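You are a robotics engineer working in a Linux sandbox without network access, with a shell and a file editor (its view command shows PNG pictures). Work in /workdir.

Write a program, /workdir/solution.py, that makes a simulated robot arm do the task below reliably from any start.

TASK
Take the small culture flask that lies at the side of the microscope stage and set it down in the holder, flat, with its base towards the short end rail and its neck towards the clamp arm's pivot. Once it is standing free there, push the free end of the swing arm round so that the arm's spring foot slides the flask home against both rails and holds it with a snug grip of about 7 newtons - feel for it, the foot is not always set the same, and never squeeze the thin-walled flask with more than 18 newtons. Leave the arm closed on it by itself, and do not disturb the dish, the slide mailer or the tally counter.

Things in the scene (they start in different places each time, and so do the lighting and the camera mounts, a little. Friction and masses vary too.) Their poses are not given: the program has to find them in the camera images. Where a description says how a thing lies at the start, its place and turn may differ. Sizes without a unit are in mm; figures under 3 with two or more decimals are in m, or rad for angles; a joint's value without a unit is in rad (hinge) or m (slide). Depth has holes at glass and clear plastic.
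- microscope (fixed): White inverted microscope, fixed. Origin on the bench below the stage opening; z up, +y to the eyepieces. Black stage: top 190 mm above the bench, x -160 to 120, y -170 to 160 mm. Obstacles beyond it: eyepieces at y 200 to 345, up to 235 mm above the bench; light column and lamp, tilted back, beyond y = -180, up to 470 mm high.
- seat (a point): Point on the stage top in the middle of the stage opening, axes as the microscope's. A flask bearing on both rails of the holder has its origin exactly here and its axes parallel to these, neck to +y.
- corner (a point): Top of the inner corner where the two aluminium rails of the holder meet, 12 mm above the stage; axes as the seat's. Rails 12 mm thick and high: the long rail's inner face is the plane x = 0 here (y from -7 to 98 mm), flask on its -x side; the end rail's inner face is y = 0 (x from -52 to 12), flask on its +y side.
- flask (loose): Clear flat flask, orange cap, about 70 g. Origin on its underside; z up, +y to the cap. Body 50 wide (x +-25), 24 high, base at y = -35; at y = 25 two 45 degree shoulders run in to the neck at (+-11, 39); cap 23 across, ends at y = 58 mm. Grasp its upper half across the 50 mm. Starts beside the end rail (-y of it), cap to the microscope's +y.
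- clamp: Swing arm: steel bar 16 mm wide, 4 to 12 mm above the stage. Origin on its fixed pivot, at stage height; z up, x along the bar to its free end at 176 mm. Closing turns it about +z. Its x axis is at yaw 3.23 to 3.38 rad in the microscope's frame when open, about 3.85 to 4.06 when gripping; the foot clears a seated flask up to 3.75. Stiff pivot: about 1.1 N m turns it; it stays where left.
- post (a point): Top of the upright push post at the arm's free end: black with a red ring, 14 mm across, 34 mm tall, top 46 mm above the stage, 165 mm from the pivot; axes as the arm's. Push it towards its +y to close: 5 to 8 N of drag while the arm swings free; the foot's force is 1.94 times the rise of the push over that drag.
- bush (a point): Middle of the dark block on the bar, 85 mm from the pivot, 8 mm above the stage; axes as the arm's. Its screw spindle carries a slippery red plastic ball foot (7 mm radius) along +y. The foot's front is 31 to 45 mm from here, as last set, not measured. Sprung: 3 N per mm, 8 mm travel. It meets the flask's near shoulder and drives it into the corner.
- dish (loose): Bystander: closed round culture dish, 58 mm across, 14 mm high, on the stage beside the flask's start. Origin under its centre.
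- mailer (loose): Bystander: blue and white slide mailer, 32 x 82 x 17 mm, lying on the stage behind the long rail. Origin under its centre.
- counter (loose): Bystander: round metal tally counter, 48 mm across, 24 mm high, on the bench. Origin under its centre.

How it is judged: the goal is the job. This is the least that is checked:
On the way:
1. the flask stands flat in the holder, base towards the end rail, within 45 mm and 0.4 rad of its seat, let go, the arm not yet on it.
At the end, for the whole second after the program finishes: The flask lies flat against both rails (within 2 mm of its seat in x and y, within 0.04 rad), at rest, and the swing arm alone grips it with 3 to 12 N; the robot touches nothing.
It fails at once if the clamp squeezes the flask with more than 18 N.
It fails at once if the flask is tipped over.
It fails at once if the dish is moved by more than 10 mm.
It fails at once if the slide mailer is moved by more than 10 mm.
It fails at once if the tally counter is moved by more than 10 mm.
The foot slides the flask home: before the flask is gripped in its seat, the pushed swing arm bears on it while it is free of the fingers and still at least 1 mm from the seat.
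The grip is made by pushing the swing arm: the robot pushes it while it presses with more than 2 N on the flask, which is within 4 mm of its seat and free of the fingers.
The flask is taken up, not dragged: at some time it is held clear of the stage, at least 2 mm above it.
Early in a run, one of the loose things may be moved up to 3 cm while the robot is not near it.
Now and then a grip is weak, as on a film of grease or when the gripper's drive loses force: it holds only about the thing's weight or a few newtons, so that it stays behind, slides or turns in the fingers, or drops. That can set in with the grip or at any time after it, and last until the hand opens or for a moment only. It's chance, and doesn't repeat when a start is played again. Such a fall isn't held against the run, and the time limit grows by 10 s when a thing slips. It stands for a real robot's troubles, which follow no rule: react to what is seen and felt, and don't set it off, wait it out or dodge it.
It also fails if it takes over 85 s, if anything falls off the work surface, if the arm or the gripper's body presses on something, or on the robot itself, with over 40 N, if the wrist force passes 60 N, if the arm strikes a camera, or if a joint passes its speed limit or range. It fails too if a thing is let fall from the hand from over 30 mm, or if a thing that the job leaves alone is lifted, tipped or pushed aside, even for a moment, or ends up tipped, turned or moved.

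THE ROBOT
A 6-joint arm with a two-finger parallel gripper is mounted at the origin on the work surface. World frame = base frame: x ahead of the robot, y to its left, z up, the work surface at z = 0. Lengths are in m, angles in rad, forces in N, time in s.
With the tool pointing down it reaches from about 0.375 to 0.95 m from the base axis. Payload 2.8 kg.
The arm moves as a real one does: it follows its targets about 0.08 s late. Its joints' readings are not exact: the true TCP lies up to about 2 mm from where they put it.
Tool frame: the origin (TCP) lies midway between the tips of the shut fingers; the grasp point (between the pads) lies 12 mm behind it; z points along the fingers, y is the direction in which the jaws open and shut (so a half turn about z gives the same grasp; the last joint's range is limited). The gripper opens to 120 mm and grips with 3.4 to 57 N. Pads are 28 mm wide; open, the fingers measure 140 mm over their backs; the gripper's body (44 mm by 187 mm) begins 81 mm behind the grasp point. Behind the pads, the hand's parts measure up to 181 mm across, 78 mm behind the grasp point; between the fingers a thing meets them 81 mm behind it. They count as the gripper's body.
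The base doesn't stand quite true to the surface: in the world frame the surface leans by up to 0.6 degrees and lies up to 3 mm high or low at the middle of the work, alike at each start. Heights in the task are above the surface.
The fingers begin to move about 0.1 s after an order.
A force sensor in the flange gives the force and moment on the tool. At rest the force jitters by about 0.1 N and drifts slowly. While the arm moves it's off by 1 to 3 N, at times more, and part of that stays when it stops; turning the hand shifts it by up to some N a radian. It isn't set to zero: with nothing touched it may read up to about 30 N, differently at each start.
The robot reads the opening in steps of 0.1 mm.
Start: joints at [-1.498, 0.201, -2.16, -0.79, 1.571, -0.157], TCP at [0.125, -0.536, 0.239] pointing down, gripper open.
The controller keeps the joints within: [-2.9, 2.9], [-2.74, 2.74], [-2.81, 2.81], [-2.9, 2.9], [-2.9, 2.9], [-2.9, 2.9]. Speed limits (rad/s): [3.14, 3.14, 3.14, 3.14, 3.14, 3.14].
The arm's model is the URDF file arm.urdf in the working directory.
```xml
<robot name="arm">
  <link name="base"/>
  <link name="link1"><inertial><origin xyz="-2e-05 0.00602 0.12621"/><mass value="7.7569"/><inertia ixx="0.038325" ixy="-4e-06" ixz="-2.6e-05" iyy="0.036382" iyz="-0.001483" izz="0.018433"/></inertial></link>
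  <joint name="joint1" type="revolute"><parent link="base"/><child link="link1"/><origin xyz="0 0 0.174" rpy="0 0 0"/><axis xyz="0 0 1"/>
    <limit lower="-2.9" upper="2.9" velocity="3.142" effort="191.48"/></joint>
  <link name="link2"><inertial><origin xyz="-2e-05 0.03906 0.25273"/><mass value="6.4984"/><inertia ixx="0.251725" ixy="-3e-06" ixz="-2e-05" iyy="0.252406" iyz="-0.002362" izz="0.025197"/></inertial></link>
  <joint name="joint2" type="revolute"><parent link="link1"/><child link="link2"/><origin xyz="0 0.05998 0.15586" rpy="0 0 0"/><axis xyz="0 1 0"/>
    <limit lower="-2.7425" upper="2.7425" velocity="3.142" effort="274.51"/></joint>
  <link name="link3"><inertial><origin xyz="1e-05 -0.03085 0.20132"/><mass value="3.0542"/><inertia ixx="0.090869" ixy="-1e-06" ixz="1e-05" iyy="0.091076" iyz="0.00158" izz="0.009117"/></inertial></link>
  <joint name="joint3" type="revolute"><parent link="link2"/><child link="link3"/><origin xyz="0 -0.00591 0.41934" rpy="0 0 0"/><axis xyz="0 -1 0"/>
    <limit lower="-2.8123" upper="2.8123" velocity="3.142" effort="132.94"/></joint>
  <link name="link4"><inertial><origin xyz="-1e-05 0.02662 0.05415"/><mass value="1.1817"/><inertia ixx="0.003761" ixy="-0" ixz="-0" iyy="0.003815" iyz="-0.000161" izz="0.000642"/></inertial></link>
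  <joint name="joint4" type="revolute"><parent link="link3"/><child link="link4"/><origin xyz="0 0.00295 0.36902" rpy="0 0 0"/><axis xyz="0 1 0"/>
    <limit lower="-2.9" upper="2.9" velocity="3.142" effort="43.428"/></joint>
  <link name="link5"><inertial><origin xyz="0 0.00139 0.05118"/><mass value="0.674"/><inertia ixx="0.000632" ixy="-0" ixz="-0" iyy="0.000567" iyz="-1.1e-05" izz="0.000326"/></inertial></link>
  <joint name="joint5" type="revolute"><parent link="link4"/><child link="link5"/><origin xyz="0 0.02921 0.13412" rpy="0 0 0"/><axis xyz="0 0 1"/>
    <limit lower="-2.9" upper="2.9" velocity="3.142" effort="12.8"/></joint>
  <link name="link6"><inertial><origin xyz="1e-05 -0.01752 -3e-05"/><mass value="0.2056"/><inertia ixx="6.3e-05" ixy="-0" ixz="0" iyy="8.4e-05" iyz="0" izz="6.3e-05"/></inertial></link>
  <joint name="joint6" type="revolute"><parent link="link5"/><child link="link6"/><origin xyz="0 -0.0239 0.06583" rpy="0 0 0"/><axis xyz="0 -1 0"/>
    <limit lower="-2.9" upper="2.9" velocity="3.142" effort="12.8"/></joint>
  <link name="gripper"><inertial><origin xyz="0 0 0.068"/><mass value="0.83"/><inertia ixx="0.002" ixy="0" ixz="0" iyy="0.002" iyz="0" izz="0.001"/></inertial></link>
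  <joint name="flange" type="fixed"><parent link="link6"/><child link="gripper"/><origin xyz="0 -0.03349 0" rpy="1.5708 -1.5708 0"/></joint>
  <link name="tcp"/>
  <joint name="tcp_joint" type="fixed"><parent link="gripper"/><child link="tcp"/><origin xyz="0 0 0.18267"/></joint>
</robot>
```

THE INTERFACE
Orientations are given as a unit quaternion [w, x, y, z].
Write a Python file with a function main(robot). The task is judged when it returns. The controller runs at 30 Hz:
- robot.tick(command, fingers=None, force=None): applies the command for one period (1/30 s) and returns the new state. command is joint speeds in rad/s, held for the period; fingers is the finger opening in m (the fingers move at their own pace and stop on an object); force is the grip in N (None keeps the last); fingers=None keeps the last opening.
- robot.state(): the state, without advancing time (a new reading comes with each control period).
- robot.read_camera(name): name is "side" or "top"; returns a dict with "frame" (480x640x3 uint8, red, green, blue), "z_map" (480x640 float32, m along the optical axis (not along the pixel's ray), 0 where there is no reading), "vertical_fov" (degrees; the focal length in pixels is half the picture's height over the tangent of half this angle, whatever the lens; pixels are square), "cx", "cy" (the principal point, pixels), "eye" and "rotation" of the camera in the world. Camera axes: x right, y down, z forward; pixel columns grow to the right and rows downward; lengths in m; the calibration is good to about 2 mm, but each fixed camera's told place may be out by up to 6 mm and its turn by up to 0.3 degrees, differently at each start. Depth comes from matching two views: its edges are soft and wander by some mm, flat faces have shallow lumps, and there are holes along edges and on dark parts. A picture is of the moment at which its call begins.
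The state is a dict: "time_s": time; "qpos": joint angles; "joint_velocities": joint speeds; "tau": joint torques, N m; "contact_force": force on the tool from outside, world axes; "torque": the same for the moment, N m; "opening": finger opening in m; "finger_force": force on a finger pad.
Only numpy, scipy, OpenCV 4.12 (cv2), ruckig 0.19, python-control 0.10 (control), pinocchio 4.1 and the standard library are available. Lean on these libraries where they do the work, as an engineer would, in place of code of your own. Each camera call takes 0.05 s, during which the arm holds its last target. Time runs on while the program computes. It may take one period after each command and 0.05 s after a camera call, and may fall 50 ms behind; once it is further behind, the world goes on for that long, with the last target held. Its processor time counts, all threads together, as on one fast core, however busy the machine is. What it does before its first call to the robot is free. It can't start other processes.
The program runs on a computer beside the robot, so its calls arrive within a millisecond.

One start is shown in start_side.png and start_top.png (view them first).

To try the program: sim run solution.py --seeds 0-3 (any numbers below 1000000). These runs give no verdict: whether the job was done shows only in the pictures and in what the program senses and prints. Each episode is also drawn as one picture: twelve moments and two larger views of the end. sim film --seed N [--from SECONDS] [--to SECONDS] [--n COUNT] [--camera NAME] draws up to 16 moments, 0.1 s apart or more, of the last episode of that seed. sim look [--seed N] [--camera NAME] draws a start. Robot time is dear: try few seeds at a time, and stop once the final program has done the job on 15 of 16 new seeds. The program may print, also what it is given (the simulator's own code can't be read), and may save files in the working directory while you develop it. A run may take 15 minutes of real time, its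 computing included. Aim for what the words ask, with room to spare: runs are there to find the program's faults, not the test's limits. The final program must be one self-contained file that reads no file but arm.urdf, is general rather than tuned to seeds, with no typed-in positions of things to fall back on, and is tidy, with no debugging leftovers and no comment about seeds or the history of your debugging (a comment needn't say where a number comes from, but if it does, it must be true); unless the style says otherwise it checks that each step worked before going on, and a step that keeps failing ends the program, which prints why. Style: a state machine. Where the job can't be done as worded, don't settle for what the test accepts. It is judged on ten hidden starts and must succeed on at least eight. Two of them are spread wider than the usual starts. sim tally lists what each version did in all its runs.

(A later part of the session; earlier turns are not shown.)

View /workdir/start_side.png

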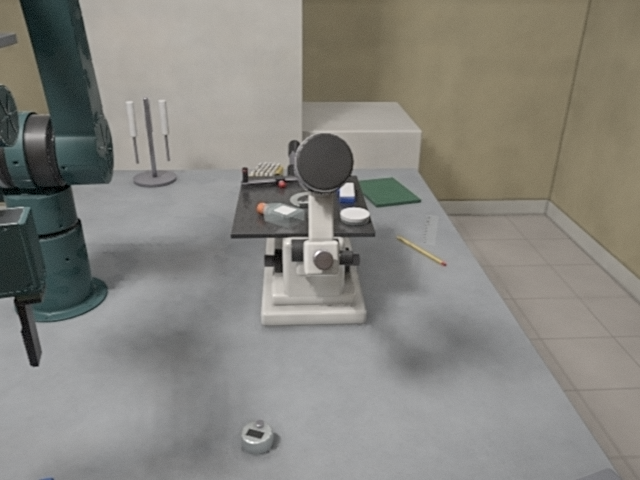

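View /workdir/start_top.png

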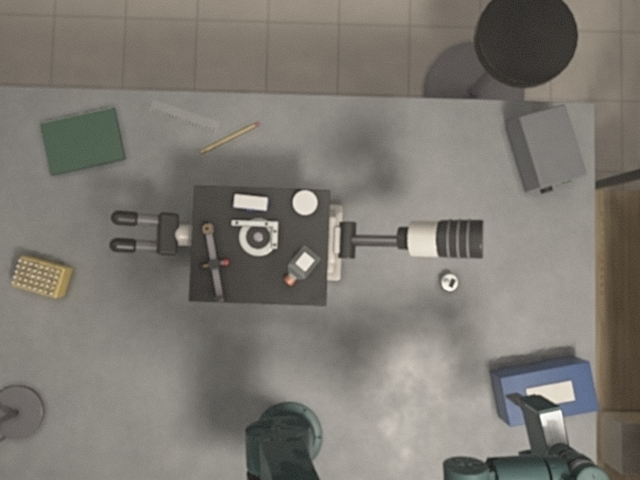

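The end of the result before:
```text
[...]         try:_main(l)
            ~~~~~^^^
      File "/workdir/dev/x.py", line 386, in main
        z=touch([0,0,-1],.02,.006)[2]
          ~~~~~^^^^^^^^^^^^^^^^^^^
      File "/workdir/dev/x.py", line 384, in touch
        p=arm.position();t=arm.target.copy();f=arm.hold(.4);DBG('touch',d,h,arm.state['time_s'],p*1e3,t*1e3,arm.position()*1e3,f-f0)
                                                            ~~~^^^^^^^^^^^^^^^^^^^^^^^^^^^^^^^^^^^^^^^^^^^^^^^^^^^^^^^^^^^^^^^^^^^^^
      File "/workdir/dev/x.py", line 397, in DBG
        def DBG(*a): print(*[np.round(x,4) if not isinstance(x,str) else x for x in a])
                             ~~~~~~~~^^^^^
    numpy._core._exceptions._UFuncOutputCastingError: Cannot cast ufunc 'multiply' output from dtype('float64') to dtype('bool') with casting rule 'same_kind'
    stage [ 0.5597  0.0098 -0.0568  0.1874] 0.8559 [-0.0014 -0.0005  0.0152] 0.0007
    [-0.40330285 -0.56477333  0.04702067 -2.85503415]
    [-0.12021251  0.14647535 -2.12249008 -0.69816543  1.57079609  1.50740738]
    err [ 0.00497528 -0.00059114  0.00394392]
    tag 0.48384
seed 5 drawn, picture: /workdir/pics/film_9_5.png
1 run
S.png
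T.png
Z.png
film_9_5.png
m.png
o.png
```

```bash
cd /workdir; sed -i 's/not isinstance(x,str)/not isinstance(x,(str,bool,np.bool_,type(None)))/' dev/log.py dev/p1.py
cat > dev/pl0.py <<'E'
import pickle,sys,numpy as np,matplotlib; matplotlib.use('Agg'); import matplotlib.pyplot as plt
L,C=pickle.load(open(f'data/r_{sys.argv[1]}.pkl','rb'));g=lambda k:np.array([l[k] for l in L])
t=g('time_s');q=g('qpos');qc=q[0]+np.cumsum(g('cmd'),0)/30
f,a=plt.subplots(5,1,figsize=(16,14));a[0].plot(t,q-qc);a[0].set_ylim(-.02,.02);a[0].legend(range(6));a[1].plot(t,g('cmd'));a[2].plot(t,g('contact_force')-g('contact_force')[0]);a[3].plot(t[1:],np.diff(t));a[4].plot(t,g('opening'))
for x in a:x.grid()
plt.tight_layout();plt.savefig('pics/o.png')
E
python3 dev/pl0.py 0.48384
```

View /workdir/pics/o.png

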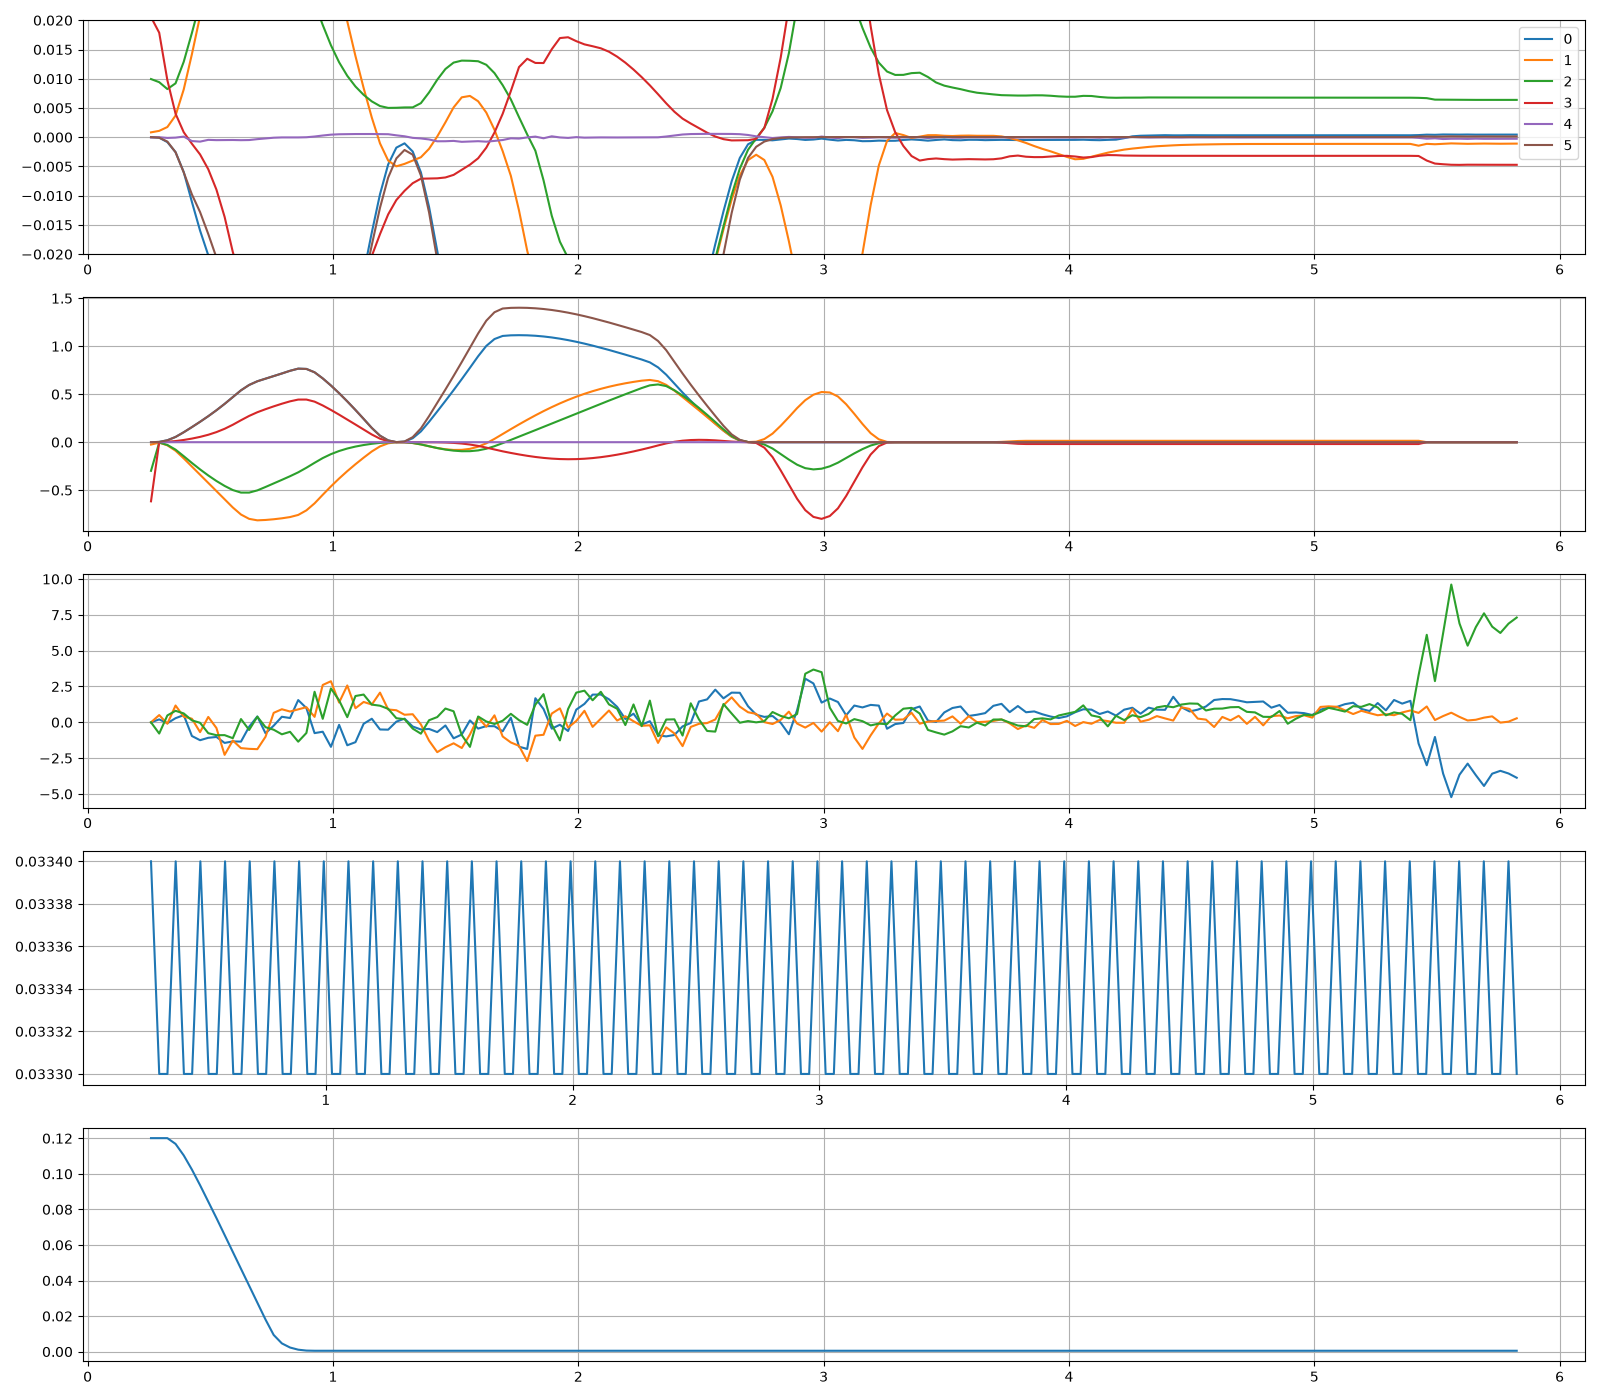

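```bash
cd /workdir; sed -i 's/yaw\]);print(arm.joints)$/yaw]);arm.hold(.6);arm.joints=arm.state["qpos"].copy()/' dev/e1.py
cat dev/p1.py dev/p2.py dev/e1.py dev/log.py > dev/x.py; sim run dev/x.py --seeds 5; python3 dev/pl0.py 0.48384; python3 - <<'E'
import pickle,cv2,numpy as np
L,C=pickle.load(open('data/r_0.48384.pkl','rb'))
cv2.imwrite('pics/m.png',cv2.resize(np.hstack([c['frame'][:,:450] for c in C[3:]]),None,fx=1.5,fy=1.5)[...,::-1])
E
```

View /workdir/pics/o.png

View /workdir/pics/m.png

```text
seed 5: ran (30.79 s, 0.12 s of it while the program computed)
  peaks (forces smoothed over 0.04 s; joint_speed as a share of its limit): {'wrist_N': 12.19, 'joint_speed': 0.48}
  printed:
    stage [ 0.5597  0.0098 -0.0568  0.1874] 0.8559 [-0.0014 -0.0005  0.0152] 0.0007
    [-0.40330285 -0.56477333  0.04702067 -2.85503415]
    err [ 0.00072809  0.00005856 -0.00044442]
    touch [ 0.  0. -1.] True 5.9417 [-9.514  10.5044  4.156 ] [  -10.        10.         3.0648 -3141.5927] [-9.3327 10.5028  4.1687] [-4.6812 -0.0201  7.2115]
    err [-0.00020879 -0.00000383 -0.00059992]
    touch [1. 0. 0.] True 10.475 [16.5684 10.5364  8.2703] [   16.9705    10.5044     8.156  -3141.5927] [16.591  10.5388  8.2669] [-8.5307 -1.0049  6.7651]
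    err [0.00015755 0.00164357 0.00016728]
    touch [ 0. -1.  0.] True 16.1083 [ -1.9761 -20.8355   8.4594] [   -2.4316   -22.8814     8.2703 -3141.5927] [ -1.9552 -20.8514   8.4613] [-3.5255  5.0698  3.299 ]
    err [ 0.00058421  0.00020854 -0.00016605]
    touch [0. 1. 0.] True 20.775 [ 11.7447 -61.1523   8.2571] [   11.5684   -60.0218     8.156  -3141.5927] [ 11.7445 -61.1347   8.2713] [ 0.3706 -5.6813 -0.8306]
    [-0.15705578  0.24920965 -2.16079407 -0.83920776  1.57079267 -0.10023217]
    err [0.00086614 0.00022506 0.00114244]
    touch [ 0. -1.  0.] True 26.1417 [ -2.0651 -25.1406   7.9867] [   -2.4316   -26.9199     8.156  -1570.7963] [ -2.0672 -25.1601   7.9883] [-2.2898  5.441   2.8006]
    tag 0.48384
seed 5 drawn, picture: /workdir/pics/film_10_5.png
1 run
```

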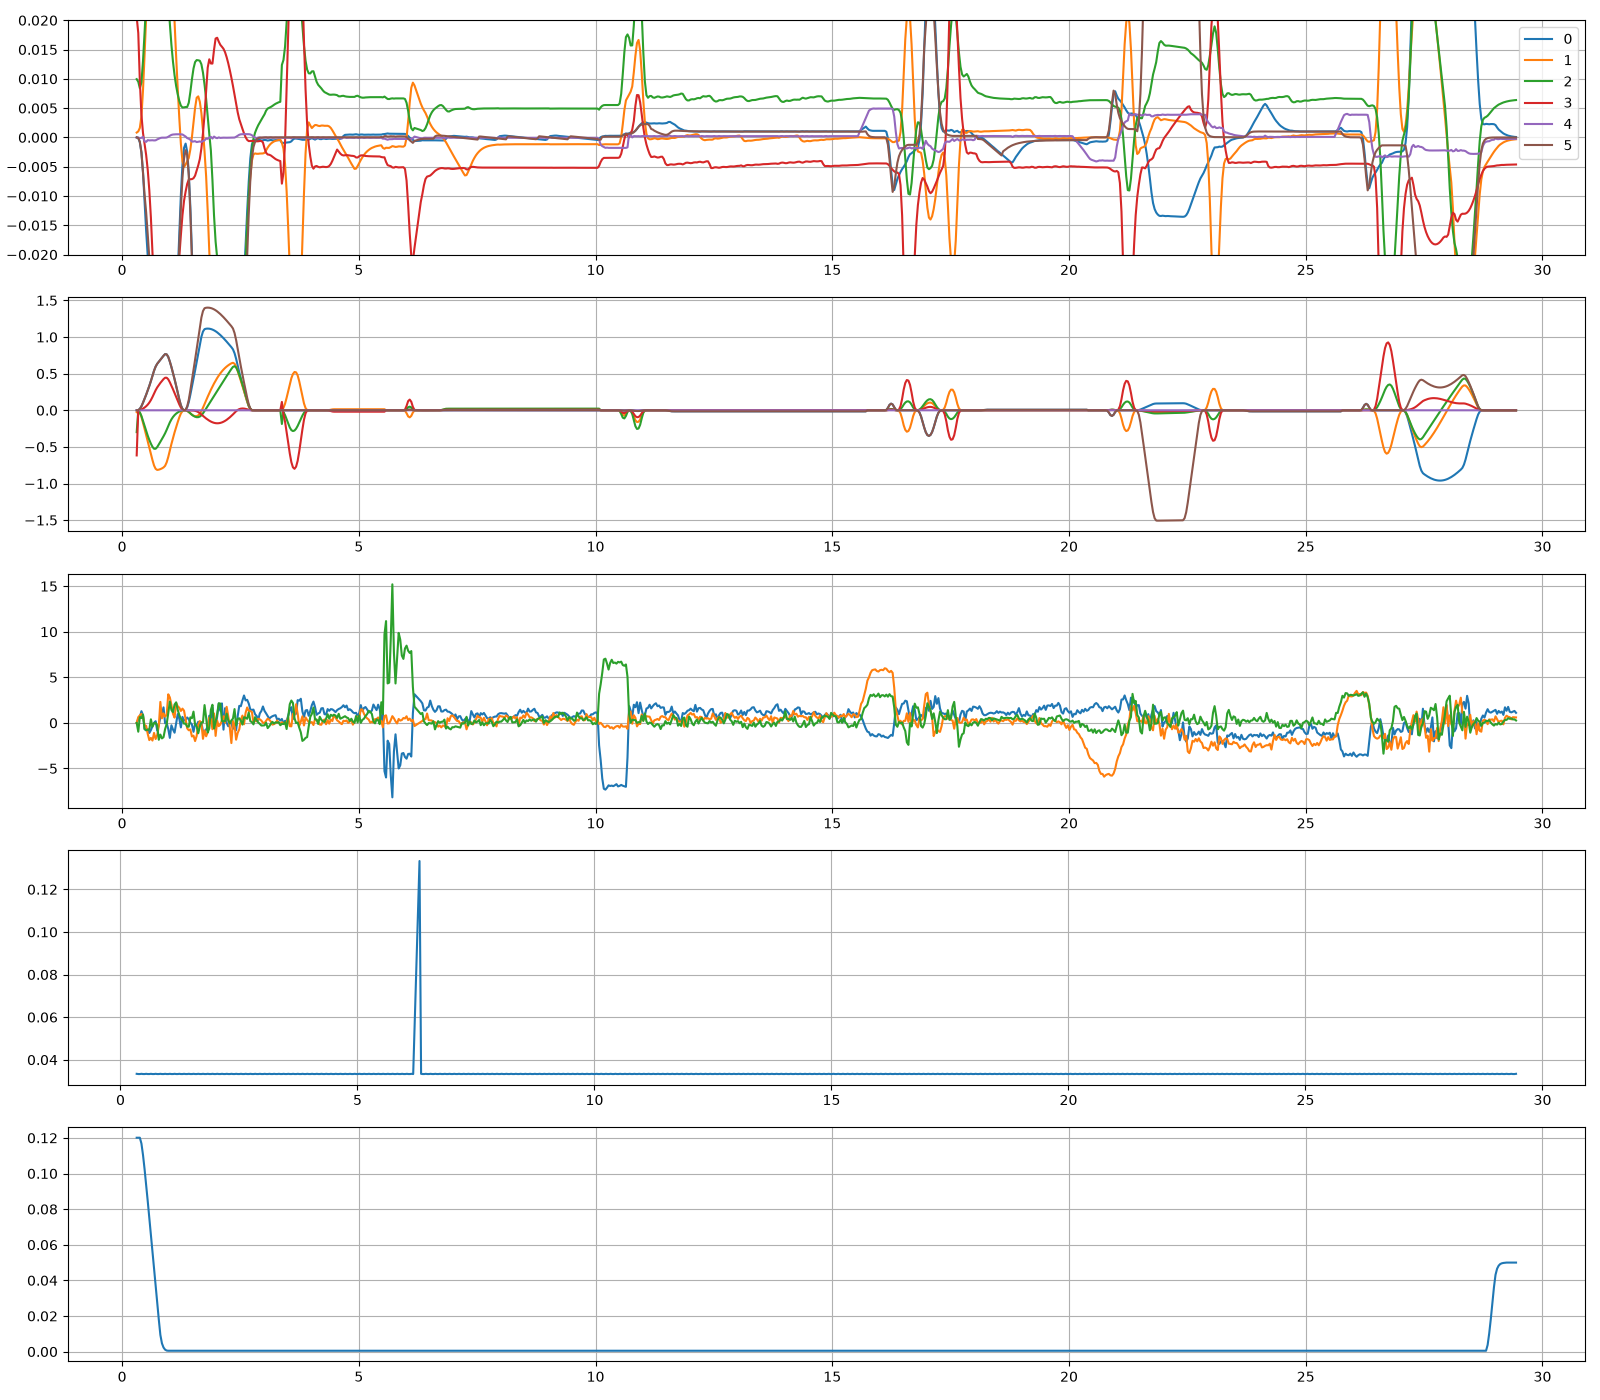

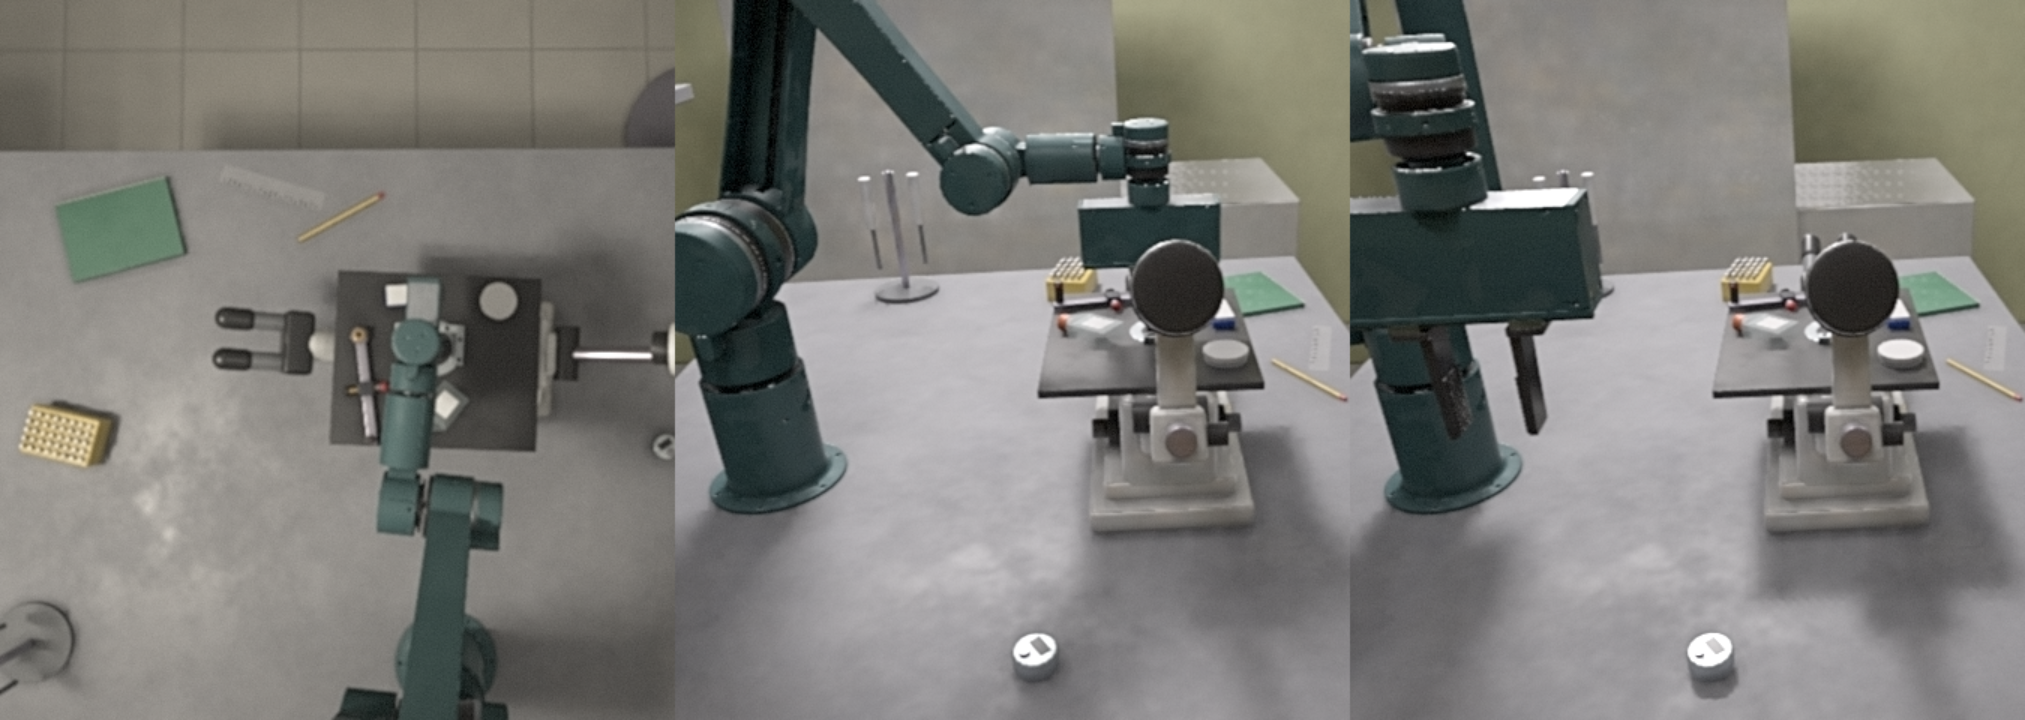

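```bash
cd /workdir; python3 - <<'E'
s=open('dev/p1.py').read()
s=s[:s.index("\ndef DBG")]
s=s.replace('''FOOT_STIFFNESS = 3 / MM
''','''FOOT_STIFFNESS = 3 / MM
FINGER_THICKNESS, FINGER_WIDTH = 10 * MM, 28 * MM

# How the job is done.
CLAMP_FORCE = 7.0
FINGER_FORCE = 12.0
OPEN_WIDTH = 70 * MM
TRAVEL_HEIGHT = 70 * MM          # fingertips clear of the post and the eyepieces
HOVER_HEIGHT = 32 * MM           # fingertips just clear of the flask
GRASP_HEIGHT = 14 * MM           # fingertips on the flask's upper half, above the rails
PUSH_HEIGHT = 24 * MM            # fingertips beside the post, above the bar
LIFT = 19 * MM                   # the carried flask clears the rails, the dish and the foot
LANE_X = -85 * MM                # the flask can be turned here without passing over a rail
SET_DOWN = np.array([-6, 4]) * MM    # short of the seat, along the way that the foot travels
MAX_TRIES = 4
''')
s+=open('dev/p2.py').read()
s=s.replace('''    def order_fingers(self, opening, grip=None):
        self.step(self.target, opening, grip)
''','''    def resync(self):
        """Cancel the standing offset between the controller's joint targets and the readings."""
        self.hold(0.5)
        self.joints = np.array(self.state["qpos"], float)

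    def feel(self, change, speed, threshold=3.5):
        """Move until something resists. Returns the TCP position at the touch, or None."""
        change = np.asarray(change, float)
        direction = change / np.linalg.norm(change)
        free = self.hold(0.3)
        if not self.move(self.target + [*change, 0], speed, 0.2,
                         until=lambda: (free - self.force()) @ direction > threshold):
            return None
        touch = self.position()
        lead = (self.target[:3] - touch) @ direction
        self.step(self.target - [*(direction * lead), 0])
        return touch

    def lower(self, z, speed, threshold=3.5):
        return self.feel([0, 0, z - self.target[2]], speed, threshold)

    def set_fingers(self, opening):
        """Run the fingers gently to an opening, or onto what lies between them."""
        start = self.state["opening"]
        for width in np.linspace(start, opening, 2 + int(abs(opening - start) / (0.06 * DT))):
            self.step(self.target, width, FINGER_FORCE)
        self.hold(0.25)

    def jaw_yaw(self, point, yaw, sweep=0.0):
        """The nearest half turn of a yaw from which the last joint can go on by `sweep`."""
        x, y = to_parent(self.frame[:3], point[:2])
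        middle = np.arctan2(y, x) - np.pi / 2 - self.frame[2]
        options = [o for o in yaw + np.pi * np.arange(-4, 4)
                   if max(abs(o - middle), abs(o + sweep - middle)) < self.WRIST_RANGE]
        if not options:
            raise StepFailed("the wrist cannot turn far enough")
        return min(options, key=lambda option: abs(option - self.target[3]))


# ---------------------------------------------------------------- the clamp's mechanics

def seating_angle(clamp, foot):
    """The swing arm's yaw at which its foot just touches the shoulder of a seated flask."""
    normal = np.array([-1, 1]) / np.sqrt(2)
    ball = np.array([BUSH_ARM, foot - FOOT_RADIUS])
    distance = (FLASK_BODY[5] - clamp[:2]) @ normal + FOOT_RADIUS
    return 0.75 * np.pi + np.arccos(distance / np.linalg.norm(ball)) - np.arctan2(ball[1], ball[0])


def foot_force(angle):
    """The foot's force when the arm has turned by `angle` since the flask was seated."""
    return FOOT_STIFFNESS * BUSH_ARM * np.maximum(angle, 0)


def felt_seating_angle(angles, pushes, candidates):
    """Where the push leaves its steady drag and starts to climb at the spring's rate."""
    rise = foot_force(np.asarray(angles) - candidates[:, None]) * BUSH_ARM / POST_ARM
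    return candidates[np.argmin(np.var(np.asarray(pushes) - rise, axis=1))]


def ready_to_clamp(flask):
    """Is the flask off the rails and short of its seat, with its shoulder in the foot's path?"""
    body = to_parent(flask, FLASK_BODY)
    off_rails = body[:, 0].max() < LONG_RAIL[0] + 0.5 * MM and body[:, 1].min() > END_RAIL[3] - 0.5 * MM
    along, across = turn(body[5] - FLASK_BODY[5], 0.44)    # the foot arrives on a heading of -0.44
    return (off_rails and abs(flask[2]) < 0.15 and np.linalg.norm(flask[:2]) > 2.5 * MM
            and abs(along) < 15 * MM and abs(across) < 5.5 * MM)


# ---------------------------------------------------------------- the state machine

class Job:
    """Each state does one step, checks it and returns the next state, or None at the end.

    survey -> touch_holder -> locate -> grasp -> carry -> set_down -> locate -> close_clamp -> inspect
    A missed, slipped or badly placed flask leads back to locate.
    """

    def __init__(self, robot, model):
        self.robot = robot
        self.arm = Arm(robot, model)
        self.stage = self.flask = self.clamp = self.foot = None
        self.grasp_height = self.holder_yaw = self.grip = None

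    def run(self):
        state, visits = self.survey, Counter()
        while state:
            name = state.__name__
            visits[name] += 1
            if visits[name] > MAX_TRIES and state != self.locate:
                raise StepFailed(f"'{name}' was tried {MAX_TRIES} times without success")
            self.say(name)
            state = state()

    def say(self, text):
        print(f"{self.arm.state['time_s']:5.1f} s  {text}")

    # ---- states

    def survey(self):
        self.stage = find_stage(self.look())
        self.arm.set_frame([*self.stage[:3], STAGE_HEIGHT])
        self.arm.step(self.arm.target, 0.0, FINGER_FORCE)
        self.step_aside()
        self.arm.resync()
        return self.touch_holder

    def touch_holder(self):
        """Touch the stage and the inner faces of both rails with the shut fingers."""
        arm = self.arm
        self.look_at_flask()
        shape = to_parent(self.flask, np.vstack([FLASK_BODY, corners(FLASK_CAP)]))
        spots = np.array([[0, -5], [0, 15], [0, 35], [0, 50]]) * MM
        spot = max(spots, key=lambda s: min(np.linalg.norm(shape - s, axis=1).min(), 35 * MM))
        arm.move([*spot, TRAVEL_HEIGHT, arm.jaw_yaw(spot, 0.0)])
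        arm.move_z(HOVER_HEIGHT)
        if arm.lower(9 * MM, 0.03, 5.0) is not None or not self.touch_off(2, 0.0, 8 * MM, 0.008):
            return self.touch_holder
        arm.move_z(RAIL_HEIGHT / 2)
        against_long_rail = LONG_RAIL[0] - FINGER_THICKNESS
        if not self.touch_off(0, against_long_rail, 15 * MM, 0.012):
            return self.touch_holder
        arm.move([against_long_rail - 5 * MM, spots[0, 1], *arm.target[2:]], speed=0.06)
        if not self.touch_off(1, END_RAIL[3] + FINGER_WIDTH / 2, 15 * MM, 0.014):
            return self.touch_holder
        arm.move(arm.target + [0, 4 * MM, 0, 0])
        return self.locate

    def locate(self):
        view = self.look_at_flask()
        if self.grasp_height is None or not ready_to_clamp(self.flask):
            return self.grasp
        self.clamp = find_clamp(view, self.stage)
        self.foot = find_foot(view, self.stage, self.clamp)
        return self.close_clamp

    def grasp(self):
        arm = self.arm
        yaw = arm.jaw_yaw(self.flask, self.flask[2], -self.flask[2])
        self.holder_yaw = yaw - self.flask[2]
        arm.step(arm.target, OPEN_WIDTH)
        arm.move([*self.flask[:2], TRAVEL_HEIGHT, yaw])
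        arm.move_z(HOVER_HEIGHT)
        touch = arm.lower(GRASP_HEIGHT, 0.02, 5.0)
        if touch is not None:
            if touch[2] > GRASP_HEIGHT + 3 * MM:
                self.say("the fingers met something on the way down")
                return self.locate
            arm.move_z(touch[2] + 1.5 * MM)
        arm.set_fingers(FLASK_WIDTH - 10 * MM)
        if not self.holding():
            return self.let_go("the fingers did not close across the flask")
        self.grasp_height = arm.position()[2]
        DBG("grasp", arm.position() - arm.target[:3], arm.state["opening"], arm.state["finger_force"])
        return self.carry

    def carry(self):
        """Carry it low and round the end rail, so that it lands flat on the stage if it drops."""
        arm = self.arm
        z, yaw = self.grasp_height + LIFT, arm.target[3]
        for place in ([*self.flask[:2], z, yaw],
                      [LANE_X, min(self.flask[1], SET_DOWN[1]), z, yaw],
                      [LANE_X, SET_DOWN[1], z, self.holder_yaw],
                      [*SET_DOWN, z, self.holder_yaw]):
            if arm.move(place, 0.2, 0.6, until=lambda: not self.holding()):
                return self.let_go("the flask slipped out of the grasp")
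        return self.set_down

    def set_down(self):
        arm = self.arm
        touch = arm.lower(self.grasp_height - 5 * MM, 0.012, 3.0)
        DBG("set", touch, self.grasp_height, arm.state["opening"], arm.state["finger_force"])
        if touch is not None and touch[2] > self.grasp_height + RAIL_HEIGHT - 4 * MM and self.holding():
            return self.put_aside
        return self.let_go("set down" if touch is not None else "the stage was not felt under the flask")

    def put_aside(self):
        """The flask has shifted in the fingers and may be on a rail: put it on the open stage."""
        arm = self.arm
        arm.move_z(arm.target[2] + 6 * MM)
        arm.move([LANE_X, -20 * MM, *arm.target[2:]], 0.2, 0.6)
        arm.lower(self.grasp_height - 5 * MM, 0.015)
        return self.let_go("put down for a fresh grasp")

    def close_clamp(self):
        """Push the post round with the back of a finger until the spring's force is felt."""
        arm = self.arm
        expected = seating_angle(self.clamp, self.foot)
        candidates = expected + np.linspace(-4 * MM, 4 * MM, 161) / POST_ARM
        angle, place_at = self.stand_by_post(+1)
        free = arm.hold(0.4)
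        angles, pushes, speed, self.grip = [], [], 0.0, 0.0
        while self.grip < CLAMP_FORCE - foot_force(speed * arm.LAG / POST_ARM):
            remaining = (expected - angle) * POST_ARM
            wanted = 0.04 if remaining > 26 * MM else 0.007 if self.grip < 2.0 else 0.003
            speed += np.clip(wanted - speed, -0.15 * DT, 0.15 * DT)
            angle += speed * DT / POST_ARM
            arm.step(place_at(angle))
            reached = self.pushed_angle()
            push = turn(free - arm.force(), -reached)[1]
            if push > 16.0 or remaining < -16 * MM:
                self.say("the swing arm is blocked")
                break
            if remaining < 20 * MM:
                angles.append(reached)
                pushes.append(push)
                self.grip = foot_force(reached - felt_seating_angle(angles, pushes, candidates))
        arm.hold(0.2)
        if angles:
            self.grip = foot_force(self.pushed_angle() - felt_seating_angle(angles, pushes, candidates))
        DBG("push", self.foot, expected, felt_seating_angle(angles, pushes, candidates), self.pushed_angle(), self.grip, self.robot.L[-1].update(clamp=self.clamp, free=free, expected=expected))
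        arm.move(place_at(angle - 10 * MM / POST_ARM), speed=0.04)
        return self.inspect

    def inspect(self):
        view = self.look_at_flask()
        DBG("end", find_foot(view, self.stage, find_clamp(view, self.stage)))
        return None

    # ---- parts of the states

    def look(self):
        return View([self.robot.read_camera("top") for _ in range(3)])

    def step_aside(self):
        """Take the hand out of the camera's view of the stage."""
        arm = self.arm
        spot = np.array([STAGE[0] - 90 * MM, 0.0])
        while np.linalg.norm(to_parent(arm.frame[:3], spot)) < arm.INNER_REACH:
            spot[1] -= 10 * MM
        arm.move_z(TRAVEL_HEIGHT)
        arm.move([*spot, TRAVEL_HEIGHT, -np.pi / 2])

    def look_at_flask(self):
        self.step_aside()
        for _ in range(MAX_TRIES):
            view = self.look()
            self.flask = find_flask(view, self.stage)
            if self.flask is not None:
                x, y, yaw = self.flask
                self.say(f"flask seen {x / MM:.1f}, {y / MM:.1f} mm and {yaw:.3f} rad from its seat")
                return view
        raise StepFailed("no flask is seen lying flat on the stage")

    def touch_off(self, axis, nominal, tolerance, speed):
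        """Feel along an axis for a face due at `nominal`, and shift the frame to agree with it."""
        arm = self.arm
        unit = np.eye(3)[axis]
        distance = nominal - arm.target[axis]
        touch = arm.feel(unit * (distance + np.sign(distance) * (tolerance + 2 * MM)), speed)
        if touch is None or abs(touch[axis] - nominal) > tolerance:
            self.say("the holder was not felt where it was seen")
            return False
        DBG("touch", axis, touch[axis] - nominal, touch)
        shift = turn(unit * (touch[axis] - nominal), arm.frame[2])
        arm.set_frame(arm.frame + [shift[0], shift[1], 0, shift[2]])
        return True

    def holding(self):
        return abs(self.arm.state["opening"] - FLASK_WIDTH) < 4 * MM

    def let_go(self, reason):
        self.say(reason)
        self.arm.set_fingers(OPEN_WIDTH)
        return self.locate

    def stand_by_post(self, sense):
        """Lower the shut fingers beside the post, to close (+1) or open (-1) the arm.

        Returns the arm yaw that the hand stands at, and the hand's place as a function of that yaw.
        """
        arm, pivot = self.arm, self.clamp[:2]
        offset = [POST_ARM, -sense * (POST_RADIUS + FINGER_THICKNESS)]
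        start = self.clamp[2] - sense * 7 * MM / POST_ARM
        yaw = arm.jaw_yaw(to_parent(self.clamp, offset), start + np.pi / 2, sense * 0.9)

        def place_at(angle):
            return np.array([*(pivot + turn(offset, angle)), PUSH_HEIGHT, yaw + angle - start])

        arm.step(arm.target, 0.0)
        arm.move([*place_at(start)[:2], TRAVEL_HEIGHT, yaw])
        if arm.lower(PUSH_HEIGHT, 0.04, 7.0) is not None:
            raise StepFailed("the way down beside the post is blocked")
        return start, place_at

    def pushed_angle(self):
        """The swing arm's yaw, from where the finger that is closing it stands."""
        x, y = self.arm.position()[:2] - self.clamp[:2]
        return np.arctan2(y, x) % (2 * np.pi) + np.arcsin((POST_RADIUS + FINGER_THICKNESS) / np.hypot(x, y))


def main(robot):
    model = pin.buildModelFromUrdf("arm.urdf")
    try:
        Job(robot, model).run()
    except StepFailed as failure:
        print(f"Stopped, job not done: {failure}")
''').replace("    WRIST_RANGE = 2.75\n","    WRIST_RANGE = 2.6\n    INNER_REACH = 0.41\n    LAG = 0.1\n").replace("import cv2\n","from collections import Counter\n\nimport cv2\n",1)
open('dev/sol.py','w').write(s)
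E
cat > dev/pl1.py <<'E'
import sys,pickle,glob,os;from sol import *
import matplotlib; matplotlib.use('Agg'); import matplotlib.pyplot as plt
m=pin.buildModelFromUrdf('arm.urdf');d=m.createData()
def fk(q): pin.framesForwardKinematics(m,d,q);return d.oMf[m.getFrameId('tcp')].translation.copy()
F=sorted(glob.glob('data/r_*'),key=os.path.getmtime)[-int(sys.argv[1]):]
f,A=plt.subplots(len(F),4,figsize=(22,3.6*len(F)),squeeze=False,gridspec_kw=dict(width_ratios=[2.2,1.3,1.3,1]))
for a,fn in zip(A,F):
    L,C=pickle.load(open(fn,'rb'));g=lambda k:np.array([l[k] for l in L]);t=g('time_s')
    a[0].plot(t,g('contact_force')-g('contact_force')[0],lw=.7);a[0].plot(t,g('finger_force'),'k');a[0].plot(t,g('opening')*100,'m');a[0].set_title(fn)
    K=[i for i,l in enumerate(L) if 'clamp' in l]
    v=View(C[-3:]);y,x=np.mgrid[.14:-.07:-.0005,-.15:.06:.0005];a[3].imshow(np.clip(v.sample(v.colour,to_parent(L[-1]['frame'],np.dstack([x,y,x*0+.012]))),0,1))
    if not K: continue
    k=K[0];e=L[k];j=k
    while L[j]['target'][2]<.0245:j-=1
    S=L[j:k+14];P=to_local(e['frame'],np.array([fk(l['qpos']) for l in S]))[:,:2]-e['clamp'][:2]
    an=np.arctan2(P[:,1],P[:,0])%(2*np.pi)+np.arcsin(.017/np.hypot(*P.T))
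    Fo=np.array([turn(e['free']-turn(l['contact_force'],-e['frame'][2]),-x) for l,x in zip(S,an)]);s=(an-e['expected'])*165
    a[1].plot(s,Fo);a[2].plot(s,Fo[:,1],'.-');a[2].set_xlim(-22,9)
    for x in a[:3]:x.grid()
plt.tight_layout();plt.savefig('pics/o.png',dpi=90)
E
cat dev/sol.py dev/log.py > dev/x.py; sim run dev/x.py --seeds 2-3; python3 dev/pl1.py 2
```

View /workdir/pics/o.png

```text
seed 2: ran (40.47 s, 0.58 s of it while the program computed)
  peaks (forces smoothed over 0.04 s; joint_speed as a share of its limit): {'wrist_N': 15.33, 'joint_speed': 0.67}
  printed:
      0.0 s  survey
    stage [ 0.6451 -0.0469 -0.0971  0.191 ] 0.8137 [0.0003 0.0013 0.0055] 0.0005
      2.7 s  touch_holder
    flask [-0.0304 -0.1237  1.4725] 0.8477 0.0005
      2.9 s  flask seen -30.4, -123.7 mm and 1.472 rad from its seat
    touch 2 0.0012 [ 0.0006 -0.0043  0.0012]
    touch 0 -0.005 [ 0.01   -0.0054  0.0061]
    touch 1 -0.0004 [ 0.0103 -0.0214  0.0059]
     11.7 s  locate
    flask [-0.0305 -0.1237  1.4715] 0.848 0.0005
     13.7 s  flask seen -30.5, -123.7 mm and 1.471 rad from its seat
     13.7 s  grasp
    grasp [ 0.0004  0.0004 -0.0002] 0.0499 11.9999
     17.5 s  carry
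     21.0 s  set_down
    set [-0.0051  0.0044  0.0137] 0.0138 0.0499 12.006
     23.1 s  set down
     23.8 s  locate
    flask [-0.0039  0.0069  0.0118] 0.8589 0.0006
     25.7 s  flask seen -3.9, 6.9 mm and 0.012 rad from its seat
    clamp [0.015  0.119  3.2773] 0.6646 0.0005
     25.7 s  close_clamp
    push 0.0385 3.9233 3.9254 3.9526 6.9292 None
     37.3 s  inspect
    flask [0.0011 0.0003 0.0035] 0.8369 0.0006
     38.8 s  flask seen 1.1, 0.3 mm and 0.003 rad from its seat
    clamp [0.0146 0.1187 3.9507] 0.398 0.0006
    end 0.0373
    tag 0.48539
seed 3: ran (52.66 s, 0.62 s of it while the program computed)
  peaks (forces smoothed over 0.04 s; joint_speed as a share of its limit): {'wrist_N': 14.17, 'joint_speed': 0.62}
  printed:
      0.0 s  survey
    stage [0.6538 0.0149 0.0215 0.1951] 0.8404 [ 0.0009  0.0005 -0.0131] 0.0004
      2.8 s  touch_holder
    flask [-0.0692 -0.1021  2.474 ] 0.8568 0.0004
      3.0 s  flask seen -69.2, -102.1 mm and 2.474 rad from its seat
    touch 2 0.0011 [ 0.0007 -0.0044  0.0011]
    touch 0 0.0008 [ 0.0158 -0.0045  0.0058]
    touch 1 0.0049 [ 0.0102 -0.0161  0.0059]
     12.0 s  locate
    flask [-0.0692 -0.1021  2.4727] 0.8517 0.0004
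     14.0 s  flask seen -69.2, -102.1 mm and 2.473 rad from its seat
     14.0 s  grasp
    grasp [ 0.0004  0.0005 -0.0002] 0.0499 11.9994
     18.0 s  carry
     21.7 s  set_down
    set [-0.005   0.0044  0.0117] 0.0138 0.0499 13.8472
     24.0 s  set down
     24.7 s  locate
    flask [-0.0035  0.0086 -0.0018] 0.8658 0.0003
     26.7 s  flask seen -3.5, 8.6 mm and -0.002 rad from its seat
     26.7 s  grasp
    grasp [ 0.0002  0.0004 -0.0003] 0.0499 11.9988
     31.1 s  carry
     33.4 s  set_down
    set [-0.0056  0.0045  0.0137] 0.0137 0.0499 12.0048
     35.5 s  set down
     36.1 s  locate
    flask [-0.0038  0.0038 -0.0008] 0.8627 0.0005
     38.1 s  flask seen -3.8, 3.8 mm and -0.001 rad from its seat
    clamp [0.0142 0.118  3.2208] 0.7118 0.0004
     38.1 s  close_clamp
    push 0.0445 3.8518 3.8494 3.8767 6.9681 None
     49.7 s  inspect
    flask [ 0.0011  0.0007 -0.008 ] 0.8491 0.0006
     51.1 s  flask seen 1.1, 0.7 mm and -0.008 rad from its seat
    clamp [0.1129 0.1902 3.2038] 0.6545 0.0018
    end 0.0598
    tag 0.49842
seed 2 drawn, picture: /workdir/pics/film_12_2.png
seed 3 drawn, picture: /workdir/pics/film_12_3.png
2 run
```

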